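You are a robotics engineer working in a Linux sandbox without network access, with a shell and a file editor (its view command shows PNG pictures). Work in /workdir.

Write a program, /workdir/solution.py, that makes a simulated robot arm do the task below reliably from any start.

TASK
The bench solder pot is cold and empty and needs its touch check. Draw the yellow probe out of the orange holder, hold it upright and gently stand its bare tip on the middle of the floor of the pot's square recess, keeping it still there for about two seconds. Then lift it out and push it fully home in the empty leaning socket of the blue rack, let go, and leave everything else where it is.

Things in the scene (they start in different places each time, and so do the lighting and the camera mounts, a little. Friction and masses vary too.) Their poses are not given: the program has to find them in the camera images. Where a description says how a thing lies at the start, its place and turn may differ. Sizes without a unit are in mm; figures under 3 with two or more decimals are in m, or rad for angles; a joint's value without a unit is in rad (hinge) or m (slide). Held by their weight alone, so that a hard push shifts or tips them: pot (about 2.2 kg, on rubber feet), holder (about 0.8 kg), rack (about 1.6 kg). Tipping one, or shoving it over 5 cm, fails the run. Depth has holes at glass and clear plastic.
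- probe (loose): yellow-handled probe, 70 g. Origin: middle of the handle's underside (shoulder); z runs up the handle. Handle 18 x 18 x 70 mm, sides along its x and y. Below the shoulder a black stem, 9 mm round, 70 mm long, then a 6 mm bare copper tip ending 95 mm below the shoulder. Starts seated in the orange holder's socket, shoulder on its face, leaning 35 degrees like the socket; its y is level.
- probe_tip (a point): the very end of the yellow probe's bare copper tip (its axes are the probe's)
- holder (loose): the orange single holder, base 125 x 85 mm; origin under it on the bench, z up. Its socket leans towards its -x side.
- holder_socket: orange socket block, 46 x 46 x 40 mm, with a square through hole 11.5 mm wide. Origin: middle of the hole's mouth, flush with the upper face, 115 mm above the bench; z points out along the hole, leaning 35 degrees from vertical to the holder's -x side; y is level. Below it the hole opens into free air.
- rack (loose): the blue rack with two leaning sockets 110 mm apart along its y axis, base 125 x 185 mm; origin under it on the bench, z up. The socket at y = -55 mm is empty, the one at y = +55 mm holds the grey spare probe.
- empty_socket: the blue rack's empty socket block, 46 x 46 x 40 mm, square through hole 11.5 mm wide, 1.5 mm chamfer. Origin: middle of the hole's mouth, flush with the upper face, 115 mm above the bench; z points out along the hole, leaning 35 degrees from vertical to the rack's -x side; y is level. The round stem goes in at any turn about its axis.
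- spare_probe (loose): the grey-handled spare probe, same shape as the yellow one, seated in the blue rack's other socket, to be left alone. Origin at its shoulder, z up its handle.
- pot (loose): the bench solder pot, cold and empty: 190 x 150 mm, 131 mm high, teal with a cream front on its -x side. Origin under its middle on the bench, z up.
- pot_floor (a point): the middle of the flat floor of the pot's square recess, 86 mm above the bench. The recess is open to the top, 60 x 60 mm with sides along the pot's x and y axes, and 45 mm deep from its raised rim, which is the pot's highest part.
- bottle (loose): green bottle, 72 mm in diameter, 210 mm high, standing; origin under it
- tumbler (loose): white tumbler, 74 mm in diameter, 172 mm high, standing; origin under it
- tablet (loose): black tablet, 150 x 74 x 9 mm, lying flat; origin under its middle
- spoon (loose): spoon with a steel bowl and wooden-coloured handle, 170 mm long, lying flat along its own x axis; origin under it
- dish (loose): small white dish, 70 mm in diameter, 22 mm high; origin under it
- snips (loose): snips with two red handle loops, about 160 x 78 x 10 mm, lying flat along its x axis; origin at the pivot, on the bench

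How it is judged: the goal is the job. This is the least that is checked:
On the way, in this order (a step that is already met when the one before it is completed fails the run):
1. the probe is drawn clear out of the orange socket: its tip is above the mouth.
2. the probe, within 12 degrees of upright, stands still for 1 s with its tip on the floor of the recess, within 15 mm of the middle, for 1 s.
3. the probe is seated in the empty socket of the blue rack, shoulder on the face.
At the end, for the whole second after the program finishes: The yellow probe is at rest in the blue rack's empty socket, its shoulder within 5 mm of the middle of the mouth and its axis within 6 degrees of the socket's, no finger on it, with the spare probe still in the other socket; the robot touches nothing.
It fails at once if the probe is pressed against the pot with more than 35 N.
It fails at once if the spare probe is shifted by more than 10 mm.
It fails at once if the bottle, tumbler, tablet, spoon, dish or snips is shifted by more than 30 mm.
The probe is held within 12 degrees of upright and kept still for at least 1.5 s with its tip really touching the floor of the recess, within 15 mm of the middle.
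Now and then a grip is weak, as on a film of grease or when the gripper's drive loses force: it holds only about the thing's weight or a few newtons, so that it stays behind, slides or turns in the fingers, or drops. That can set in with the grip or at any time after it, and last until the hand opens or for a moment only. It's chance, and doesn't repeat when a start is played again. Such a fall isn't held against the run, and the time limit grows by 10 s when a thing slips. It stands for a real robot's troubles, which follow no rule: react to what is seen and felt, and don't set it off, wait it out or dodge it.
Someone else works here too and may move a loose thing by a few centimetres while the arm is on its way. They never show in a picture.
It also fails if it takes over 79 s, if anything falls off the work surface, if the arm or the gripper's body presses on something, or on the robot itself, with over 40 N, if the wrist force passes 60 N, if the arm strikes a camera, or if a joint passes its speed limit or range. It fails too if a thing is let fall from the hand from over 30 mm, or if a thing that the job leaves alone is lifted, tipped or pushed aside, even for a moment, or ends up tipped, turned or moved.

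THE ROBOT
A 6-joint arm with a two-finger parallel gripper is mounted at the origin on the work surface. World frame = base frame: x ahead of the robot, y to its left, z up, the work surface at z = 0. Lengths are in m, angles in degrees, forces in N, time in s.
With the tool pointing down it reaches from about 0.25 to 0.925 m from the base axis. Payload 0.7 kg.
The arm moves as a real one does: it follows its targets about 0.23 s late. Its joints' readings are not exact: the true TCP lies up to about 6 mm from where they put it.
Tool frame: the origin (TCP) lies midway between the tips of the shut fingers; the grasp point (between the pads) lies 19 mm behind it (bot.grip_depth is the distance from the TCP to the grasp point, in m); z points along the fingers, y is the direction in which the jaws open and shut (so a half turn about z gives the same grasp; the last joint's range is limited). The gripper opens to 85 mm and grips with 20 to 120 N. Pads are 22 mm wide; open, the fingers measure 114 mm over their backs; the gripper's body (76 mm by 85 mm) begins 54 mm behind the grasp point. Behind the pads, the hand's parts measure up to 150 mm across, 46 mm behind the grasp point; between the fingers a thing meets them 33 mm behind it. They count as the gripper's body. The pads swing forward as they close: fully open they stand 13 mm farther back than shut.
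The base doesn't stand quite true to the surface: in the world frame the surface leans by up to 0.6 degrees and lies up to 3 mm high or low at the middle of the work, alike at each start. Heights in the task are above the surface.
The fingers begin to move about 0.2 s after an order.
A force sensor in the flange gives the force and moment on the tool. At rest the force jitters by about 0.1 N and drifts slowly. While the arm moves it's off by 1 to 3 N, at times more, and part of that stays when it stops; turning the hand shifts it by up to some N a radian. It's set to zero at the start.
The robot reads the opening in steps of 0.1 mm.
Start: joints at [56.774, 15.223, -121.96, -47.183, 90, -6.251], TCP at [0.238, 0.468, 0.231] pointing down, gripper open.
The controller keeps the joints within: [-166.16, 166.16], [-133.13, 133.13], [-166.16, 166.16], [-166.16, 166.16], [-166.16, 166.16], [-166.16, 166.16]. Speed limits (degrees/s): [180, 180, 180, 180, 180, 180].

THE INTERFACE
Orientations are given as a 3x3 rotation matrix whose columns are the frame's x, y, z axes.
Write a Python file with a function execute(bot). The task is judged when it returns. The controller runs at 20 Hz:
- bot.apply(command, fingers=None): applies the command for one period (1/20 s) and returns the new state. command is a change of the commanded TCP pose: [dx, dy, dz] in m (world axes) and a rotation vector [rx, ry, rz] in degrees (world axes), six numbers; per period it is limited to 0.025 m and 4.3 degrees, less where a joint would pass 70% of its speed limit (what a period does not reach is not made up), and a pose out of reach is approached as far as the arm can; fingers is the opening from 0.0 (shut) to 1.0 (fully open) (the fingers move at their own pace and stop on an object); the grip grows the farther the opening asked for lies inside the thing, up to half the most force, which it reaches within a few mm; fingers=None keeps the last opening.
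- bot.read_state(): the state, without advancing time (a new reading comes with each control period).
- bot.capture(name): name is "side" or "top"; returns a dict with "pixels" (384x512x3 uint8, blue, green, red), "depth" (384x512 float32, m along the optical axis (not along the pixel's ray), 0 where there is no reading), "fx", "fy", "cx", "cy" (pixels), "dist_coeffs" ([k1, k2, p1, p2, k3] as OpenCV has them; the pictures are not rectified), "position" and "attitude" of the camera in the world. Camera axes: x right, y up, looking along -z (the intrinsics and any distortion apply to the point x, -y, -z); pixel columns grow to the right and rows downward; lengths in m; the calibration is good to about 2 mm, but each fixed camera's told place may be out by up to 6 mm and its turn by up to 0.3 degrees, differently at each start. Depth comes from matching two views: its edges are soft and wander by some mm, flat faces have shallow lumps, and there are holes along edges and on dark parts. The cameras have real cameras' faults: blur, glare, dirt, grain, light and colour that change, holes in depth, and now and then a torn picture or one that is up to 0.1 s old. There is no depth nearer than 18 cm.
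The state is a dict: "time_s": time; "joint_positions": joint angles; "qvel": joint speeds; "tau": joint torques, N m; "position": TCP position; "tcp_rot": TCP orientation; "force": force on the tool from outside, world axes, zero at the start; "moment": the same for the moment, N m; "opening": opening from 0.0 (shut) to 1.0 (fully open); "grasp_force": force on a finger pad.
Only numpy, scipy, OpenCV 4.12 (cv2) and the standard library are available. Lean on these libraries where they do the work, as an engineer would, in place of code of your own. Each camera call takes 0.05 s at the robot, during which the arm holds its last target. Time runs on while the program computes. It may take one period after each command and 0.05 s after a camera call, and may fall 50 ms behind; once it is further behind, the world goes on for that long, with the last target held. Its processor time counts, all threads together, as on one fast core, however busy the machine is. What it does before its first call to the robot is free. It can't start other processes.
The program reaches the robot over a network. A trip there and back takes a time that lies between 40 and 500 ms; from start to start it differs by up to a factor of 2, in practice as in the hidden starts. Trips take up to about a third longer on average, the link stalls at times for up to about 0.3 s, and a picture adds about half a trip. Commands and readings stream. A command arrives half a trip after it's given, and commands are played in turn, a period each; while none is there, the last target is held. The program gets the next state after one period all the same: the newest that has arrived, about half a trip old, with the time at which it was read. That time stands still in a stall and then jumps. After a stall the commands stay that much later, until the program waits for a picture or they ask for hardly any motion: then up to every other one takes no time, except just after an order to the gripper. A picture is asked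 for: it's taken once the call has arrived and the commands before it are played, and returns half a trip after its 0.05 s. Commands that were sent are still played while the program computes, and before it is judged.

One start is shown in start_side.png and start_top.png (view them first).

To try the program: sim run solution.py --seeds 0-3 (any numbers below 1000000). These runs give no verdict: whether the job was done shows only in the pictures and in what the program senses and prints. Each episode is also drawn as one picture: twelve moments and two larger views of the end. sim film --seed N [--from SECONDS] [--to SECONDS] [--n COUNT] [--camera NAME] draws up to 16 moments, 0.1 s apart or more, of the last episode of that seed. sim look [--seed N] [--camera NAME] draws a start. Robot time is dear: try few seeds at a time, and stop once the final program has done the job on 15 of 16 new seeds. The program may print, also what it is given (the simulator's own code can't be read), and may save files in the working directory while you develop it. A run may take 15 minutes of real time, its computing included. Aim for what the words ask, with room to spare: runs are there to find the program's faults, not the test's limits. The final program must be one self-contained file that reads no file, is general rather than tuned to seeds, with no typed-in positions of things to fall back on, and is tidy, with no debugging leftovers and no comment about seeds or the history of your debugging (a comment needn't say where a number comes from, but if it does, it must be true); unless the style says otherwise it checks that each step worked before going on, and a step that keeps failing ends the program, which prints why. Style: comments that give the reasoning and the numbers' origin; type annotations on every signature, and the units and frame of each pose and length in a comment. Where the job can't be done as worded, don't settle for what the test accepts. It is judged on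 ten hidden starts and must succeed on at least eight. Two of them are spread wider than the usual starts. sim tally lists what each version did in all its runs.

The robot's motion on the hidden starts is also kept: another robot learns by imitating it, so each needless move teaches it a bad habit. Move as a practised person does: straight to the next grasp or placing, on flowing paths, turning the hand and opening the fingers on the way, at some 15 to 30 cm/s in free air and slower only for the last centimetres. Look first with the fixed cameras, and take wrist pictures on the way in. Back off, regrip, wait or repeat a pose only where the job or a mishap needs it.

View /workdir/start_side.png

View /workdir/start_top.png

```bash
cd /workdir; ls -la; sim --help; sim run --help; sim look --help; sim film --help; nproc; python3 -V
```

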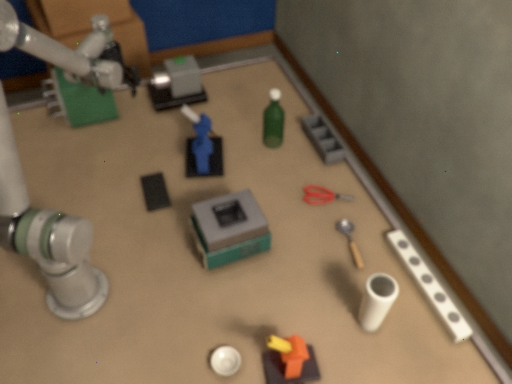

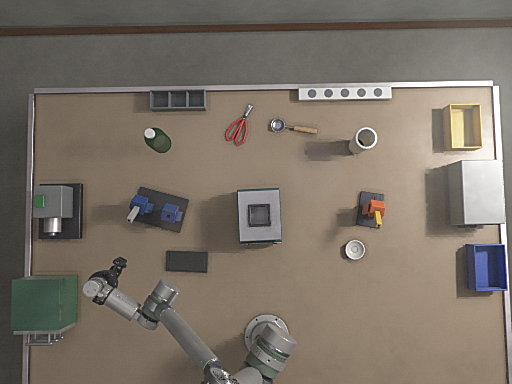

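```text
total 540
drwxr-xr-x  3 agent agent   4096 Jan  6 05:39 .
drwxr-xr-x 23 root  root    4096 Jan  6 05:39 ..
drwxr-xr-x  2 agent agent   4096 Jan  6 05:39 pics
-rw-r--r--  1 agent agent 256495 Jan  1  1970 start_side.png
-rw-r--r--  1 agent agent 280077 Jan  1  1970 start_top.png
usage: sim [-h] {run,look,film,tally} ...

positional arguments:
  {run,look,film,tally}

options:
  -h, --help            show this help message and exit
usage: sim run [-h] [--seeds SEEDS] [--film] program

positional arguments:
  program

options:
  -h, --help     show this help message and exit
  --seeds SEEDS
  --film
usage: sim look [-h] [--seed SEED] [--camera CAMERA]

options:
  -h, --help       show this help message and exit
  --seed SEED
  --camera CAMERA
usage: sim film [-h] [--seed SEED] [--from START] [--to STOP] [--n N]
                [--camera CAMERA]

options:
  -h, --help       show this help message and exit
  --seed SEED
  --from START
  --to STOP
  --n N
  --camera CAMERA
4
Python 3.13.15
```

```bash
cd /workdir; mkdir -p data; cat > grab.py <<'E'
import numpy as np, pickle, time, os
def execute(bot):
    out={'state':bot.read_state(),'gd':bot.grip_depth}
    print(out, [a for a in dir(bot) if not a.startswith('_')])
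    for n in ('top','side'):
        out[n]=[]
        for i in range(4):
            out[n].append(bot.capture(n))
            print(n,bot.read_state()['time_s'])
    for k,v in out['top'][0].items():
        if k not in('pixels','depth'): print(k,v,out['side'][0][k])
    i=len(os.listdir('/workdir/data'))
    pickle.dump(out,open(f'/workdir/data/g{i}.pkl','wb'))
E
sim run grab.py --seeds 0; ls data pics
```

```text
seed 0: ran (2.53 s)
  peaks (forces smoothed over 0.04 s; joint_speed as a share of its limit): {'wrist_N': 0.02, 'joint_speed': 0.0}
  printed:
    {'state': {'time_s': 0.0, 'joint_positions': array([  56.77396631,   15.25210466, -121.98586493,  -47.16188692,
             90.00011128,   -6.25193174]), 'qvel': array([ 0.02368994, -0.01730933, -0.02658994, -0.00311154, -0.02735085,
            0.01280628]), 'tau': array([ 3.15458492e-02, -1.65173474e+01,  1.14403068e+01, -2.53916081e+00,
            1.81421067e-03,  4.71513517e-03]), 'position': array([0.23797018, 0.46761428, 0.23079816]), 'tcp_rot': array([[ 4.53587233e-01,  8.91211586e-01, -7.29234745e-04],
           [ 8.91210907e-01, -4.53587795e-01, -1.10973864e-03],
           [-1.31978392e-03, -1.46538677e-04, -9.99999118e-01]]), 'force': array([0., 0., 0.]), 'moment': array([-7.46959113e-05, -1.05099534e-03,  6.35758009e-04]), 'grasp_force': 0.0, 'opening': 0.9998360655737705}, 'gd': 0.0187} ['PlanningError', 'apply', 'capture', 'grip_depth', 'read_state']
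    top 0.125
    top 0.2667
    top 0.4417
    top 0.5917
    side 0.7167
    side 0.8917
    side 1.0417
    side 1.2
    fx 485.0133333333333 486.82666666666665
    fy 484.5973333333333 486.82666666666665
    cx 255.55333333333334 260.5133333333333
    cy 187.38266666666667 204.3
    dist_coeffs [0. 0. 0. 0. 0.] [-0.0007  0.      0.      0.      0.    ]
    position [0.37486533 0.03501147 1.76443435] [ 0.18414764 -0.77218469  1.12589574]
    attitude [[-0.00734249  0.9953777  -0.09575653]
     [-0.99994675 -0.00661419  0.00792099]
     [ 0.00725102  0.09580959  0.99537327]] [[ 0.9175057   0.30058189 -0.26044925]
     [-0.39767263  0.70370724 -0.58877211]
     [ 0.00630579  0.64377531  0.7651886 ]]
1 run
data:
g0.pkl

pics:
```

```bash
cd /workdir; sim run grab.py --seeds 1-9 | grep -E "seed|position \[|dist|fx"; ls data pics; cat > v.py <<'E'
import pickle,cv2,numpy as np
T=[];S=[]
for i in range(10):
    d=pickle.load(open(f'data/g{i}.pkl','rb'))
    T.append(d['top'][0]['pixels']);S.append(d['side'][0]['pixels'])
for n,L in (('t',T),('s',S)):
    cv2.imwrite(f'all{n}.png',np.vstack([np.hstack(L[i*3:i*3+3]) for i in range(3)]))
E
python3 v.py
```

View /workdir/allt.png

View /workdir/alls.png

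```text
seed 1: ran (2.46 s)
    fx 485.0133333333333 486.82666666666665
    dist_coeffs [0. 0. 0. 0. 0.] [-0.0007  0.      0.      0.      0.    ]
    position [0.35737622 0.04571956 1.78543924] [ 0.18372589 -0.75776317  1.14022179]
seed 2: ran (2.4 s)
    fx 485.0133333333333 486.82666666666665
    dist_coeffs [0. 0. 0. 0. 0.] [-0.0007  0.      0.      0.      0.    ]
    position [0.36880983 0.0627087  1.79063008] [ 0.18001681 -0.75369179  1.16195564]
seed 3: ran (2.24 s)
    fx 485.0133333333333 486.82666666666665
    dist_coeffs [0. 0. 0. 0. 0.] [-0.0007  0.      0.      0.      0.    ]
    position [0.38184032 0.04591663 1.79163818] [ 0.16369458 -0.74832631  1.12645399]
seed 4: ran (2.38 s)
    fx 485.0133333333333 486.82666666666665
    dist_coeffs [0. 0. 0. 0. 0.] [-0.0007  0.      0.      0.      0.    ]
    position [0.35843504 0.03263876 1.78891163] [ 0.19937084 -0.78481205  1.15492664]
seed 5: ran (2.43 s)
    fx 485.0133333333333 486.82666666666665
    dist_coeffs [0. 0. 0. 0. 0.] [-0.0007  0.      0.      0.      0.    ]
    position [0.36732229 0.05750478 1.77641683] [ 0.1667554  -0.76103896  1.14570173]
seed 6: ran (2.92 s)
    fx 485.0133333333333 486.82666666666665
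    dist_coeffs [0. 0. 0. 0. 0.] [-0.0007  0.      0.      0.      0.    ]
    position [0.3944909  0.03152297 1.77897138] [ 0.18431031 -0.77153717  1.13915322]
seed 7: ran (2.63 s)
    fx 485.0133333333333 486.82666666666665
    dist_coeffs [0. 0. 0. 0. 0.] [-0.0007  0.      0.      0.      0.    ]
    position [0.35415968 0.03618968 1.76951915] [ 0.16572322 -0.77631226  1.14637326]
seed 8: ran (2.69 s)
    fx 485.0133333333333 486.82666666666665
    dist_coeffs [0. 0. 0. 0. 0.] [-0.0007  0.      0.      0.      0.    ]
    position [0.38932574 0.05415662 1.78123464] [ 0.1987745  -0.77028372  1.16447604]
seed 9: ran (2.67 s)
    fx 485.0133333333333 486.82666666666665
    dist_coeffs [0. 0. 0. 0. 0.] [-0.0007  0.      0.      0.      0.    ]
    position [0.36774591 0.04505417 1.79012728] [ 0.19727921 -0.75550805  1.14844817]
data:
g0.pkl
g1.pkl
g2.pkl
g3.pkl
g4.pkl
g5.pkl
g6.pkl
g7.pkl
g8.pkl
g9.pkl

pics:
```

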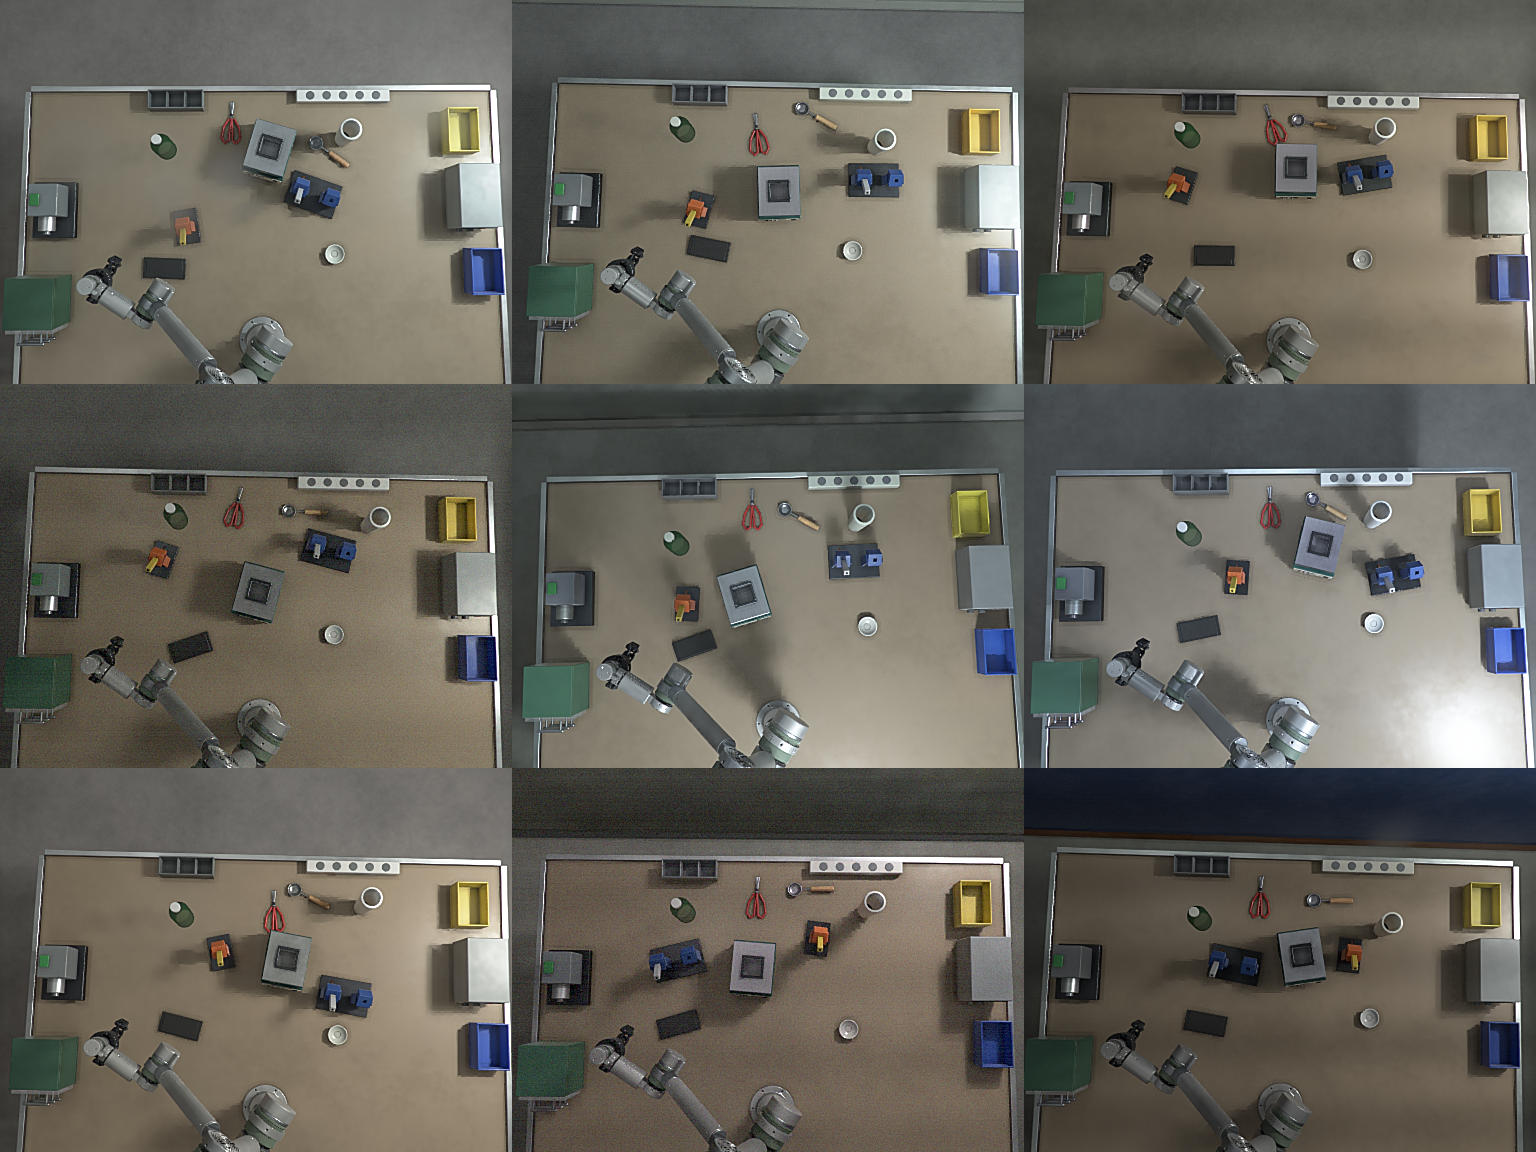

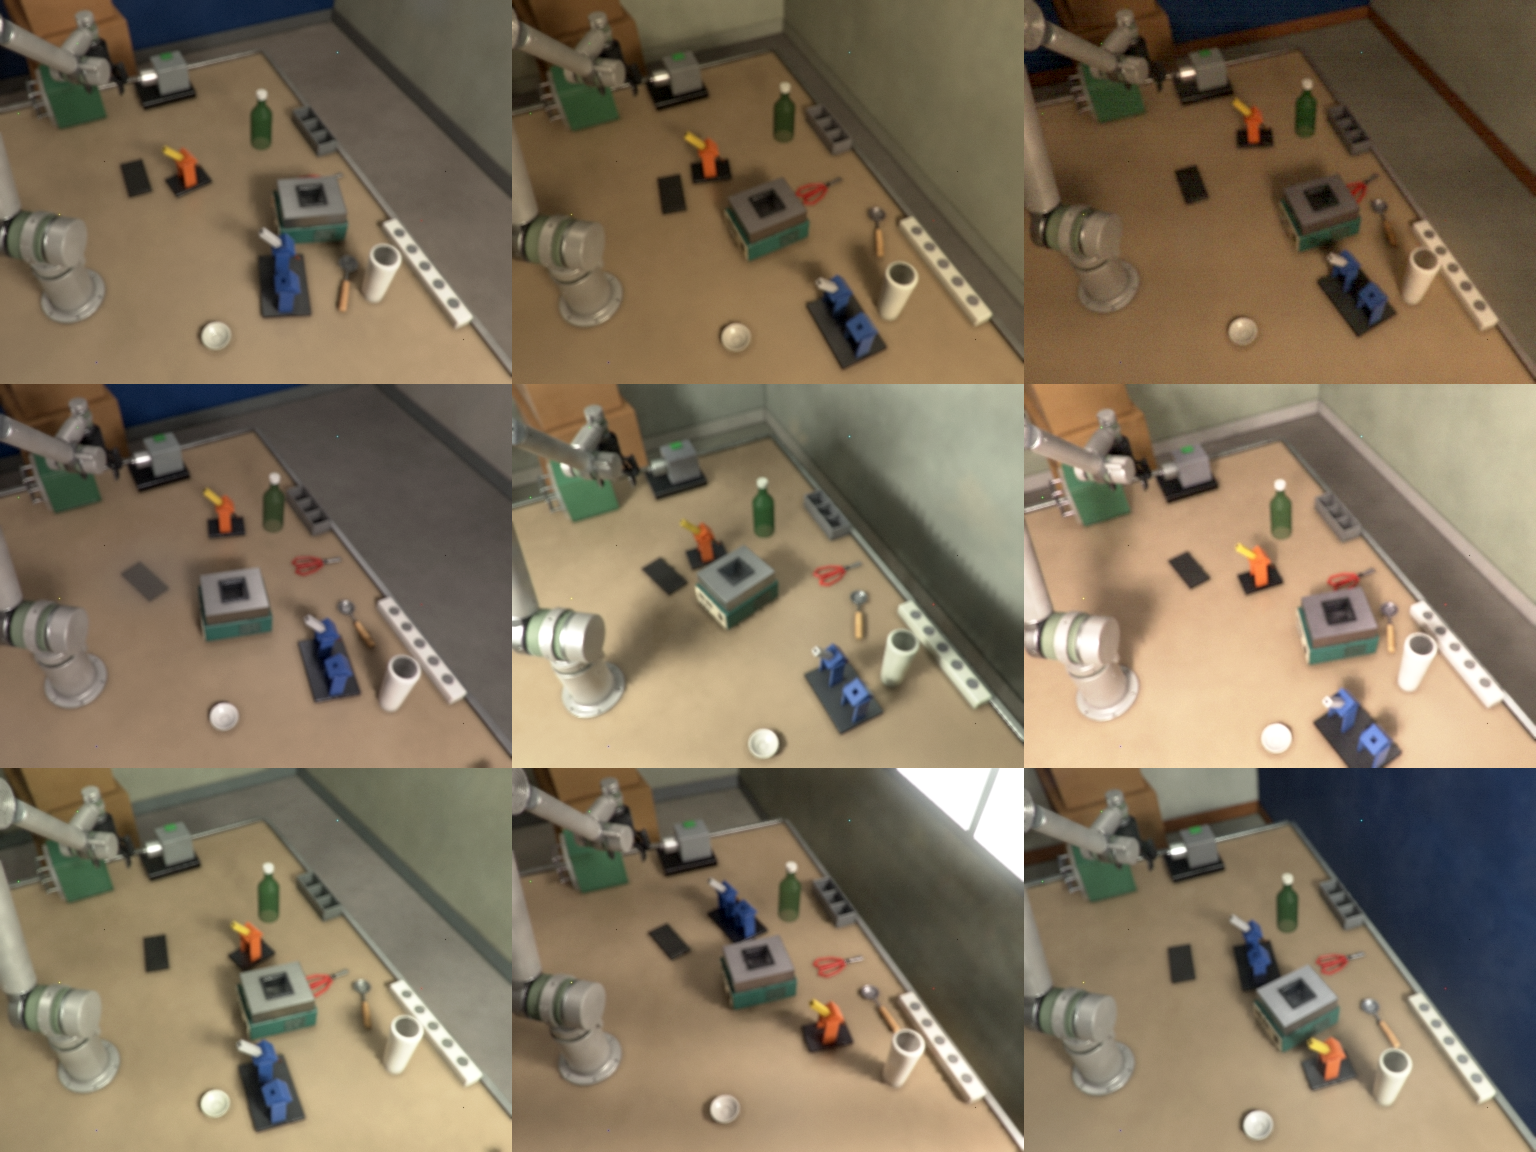

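```bash
cd /workdir; cat > v2.py <<'E'
import pickle,cv2,numpy as np,sys
def load(i): return pickle.load(open(f'data/g{i}.pkl','rb'))
def cloud(c,depth=None):
    d=c['depth'] if depth is None else depth
    v,u=np.mgrid[:384,:512]
    P=np.stack([(u-c['cx'])/c['fx']*d,-(v-c['cy'])/c['fy']*d,-d],-1)
    return P@c['attitude'].T+c['position']
if __name__=='__main__':
    i=int(sys.argv[1]);d=load(i)
    rows=[]
    for n,(x0,x1,y0,y1) in (('top',(150,410,150,240)),('side',(150,410,120,380))):
        c=d[n][0]
        im=np.mean([k['pixels'] for k in d[n]],0).astype(np.uint8)
        z=cloud(c)[...,2]
        h=cv2.applyColorMap(np.clip((z+.02)/.22*255,0,255).astype(np.uint8),cv2.COLORMAP_TURBO);h[c['depth']==0]=0
        if n=='top':
            rows+= [cv2.resize(a[y0:y1,x0:x1],None,fx=6,fy=6,interpolation=cv2.INTER_NEAREST) for a in (im,h)]
        else:
            rows+=[np.hstack([cv2.resize(a[y0:y1,x0:x1],None,fx=3,fy=3,interpolation=cv2.INTER_NEAREST) for a in (im,h)])]
    cv2.imwrite('z.png',np.vstack(rows))
E
python3 v2.py 1; sim look --seed 1; ls pics; sim look --seed 1 --camera foo
```

View /workdir/z.png

```text
picture: /workdir/pics/look_1.png
look_1.png
refused: cameras: side, top
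```

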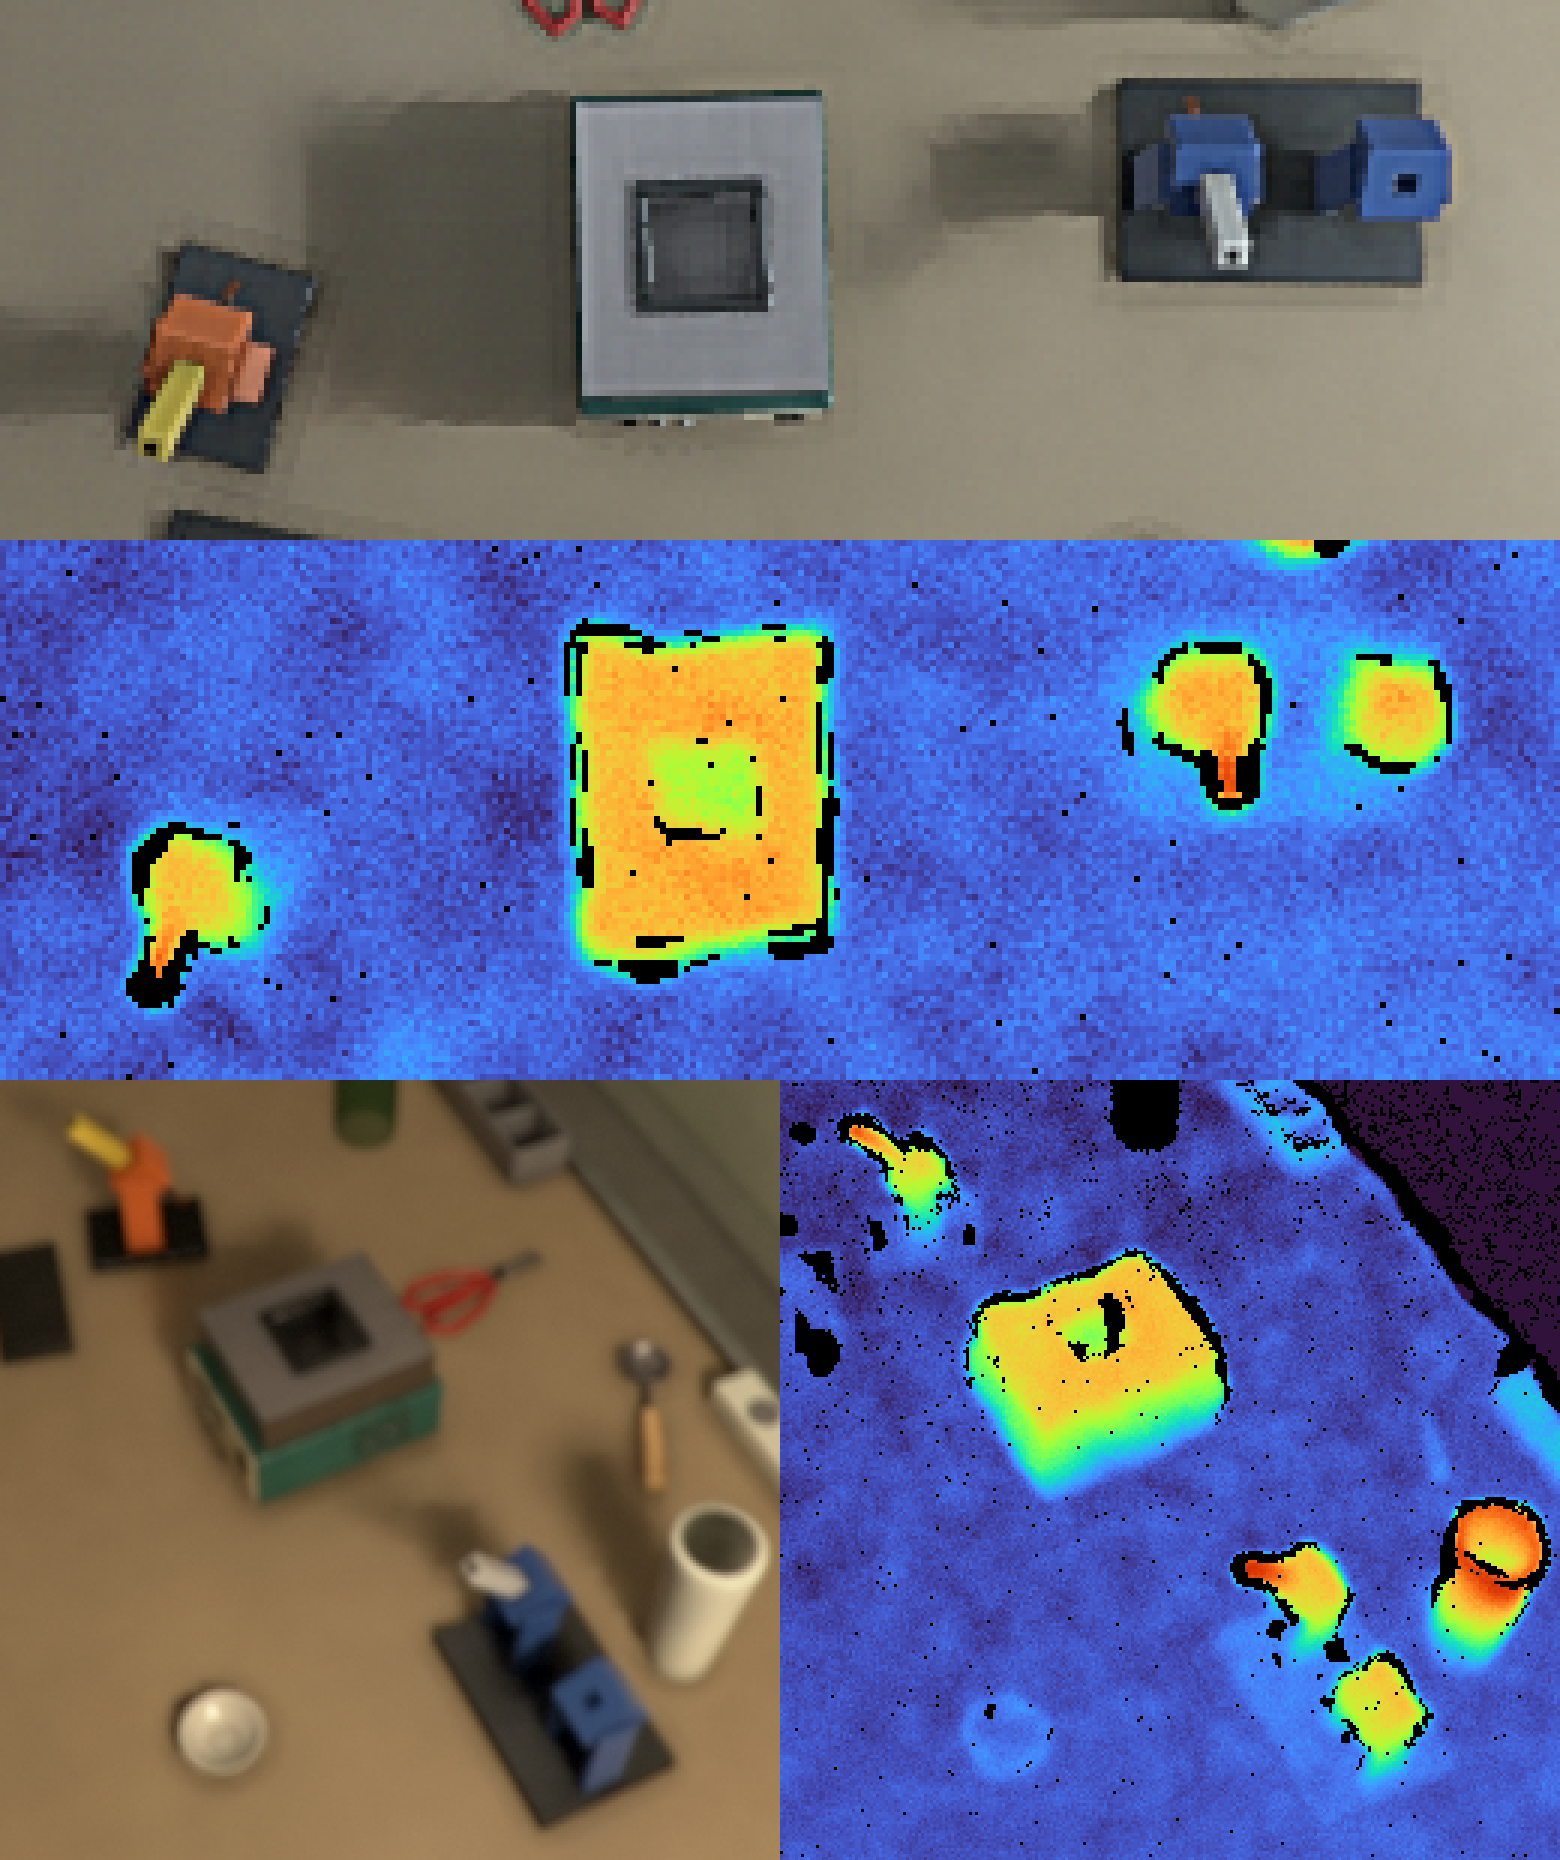

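```bash
cd /workdir; python3 -c "
import cv2;print(cv2.imread('pics/look_1.png').shape)"; cat > v3.py <<'E'
from v2 import *
def proj(c,P):
    q=(np.asarray(P,float)-c['position'])@c['attitude']
    return np.stack([c['cx']+c['fx']*q[...,0]/-q[...,2],c['cy']-c['fy']*q[...,1]/-q[...,2]],-1)
def crop(c,P,r=32,s=6,im=None,gain=1):
    u=proj(c,P); im=c['pixels'] if im is None else im
    M=np.array([[s,0,s*(r-u[0])],[0,s,s*(r-u[1])]],float)
    o=cv2.warpAffine(im,M,(2*r*s,2*r*s),flags=cv2.INTER_CUBIC)
    return (255*(o/255.)**gain).astype(np.uint8)
if __name__=='__main__':
  rows=[]
  for i in (0,4,5,7):
    d=load(i);c=d['top'][0];P=cloud(c);hsv=cv2.cvtColor(c['pixels'],cv2.COLOR_BGR2HSV)
    ok=(P[...,2]>.08)&(P[...,2]<.2)&(abs(P[...,1])<.55)&(P[...,0]>.3)&(P[...,0]<.8)&(hsv[...,1]>120)
    o=np.median(P[ok&(hsv[...,0]<15)],0);b=np.mean(P[ok&(abs(hsv[...,0]-110.)<12)],0);o[2]=b[2]=.08
    print(o,b)
    rows.append(np.hstack([crop(d[n][0],p,r,192//r,np.mean([k['pixels'] for k in d[n]],0).astype(np.uint8),.7) for p in (o,b) for n,r in (('top',32),('side',48))]))
  cv2.imwrite('z.png',np.vstack(rows))
E
python3 v3.py
```

View /workdir/z.png

View /workdir/pics/look_1.png

```text
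(384, 512, 3)
[0.39678724 0.25246637 0.08      ] [ 0.51763514 -0.18495426  0.08      ]
[0.42831729 0.32730074 0.08      ] [ 0.58049218 -0.27610818  0.08      ]
[0.51337064 0.17811027 0.08      ] [ 0.51521018 -0.38945929  0.08      ]
[ 0.61192476 -0.15803683  0.08      ] [0.52029962 0.3299391  0.08      ]
```

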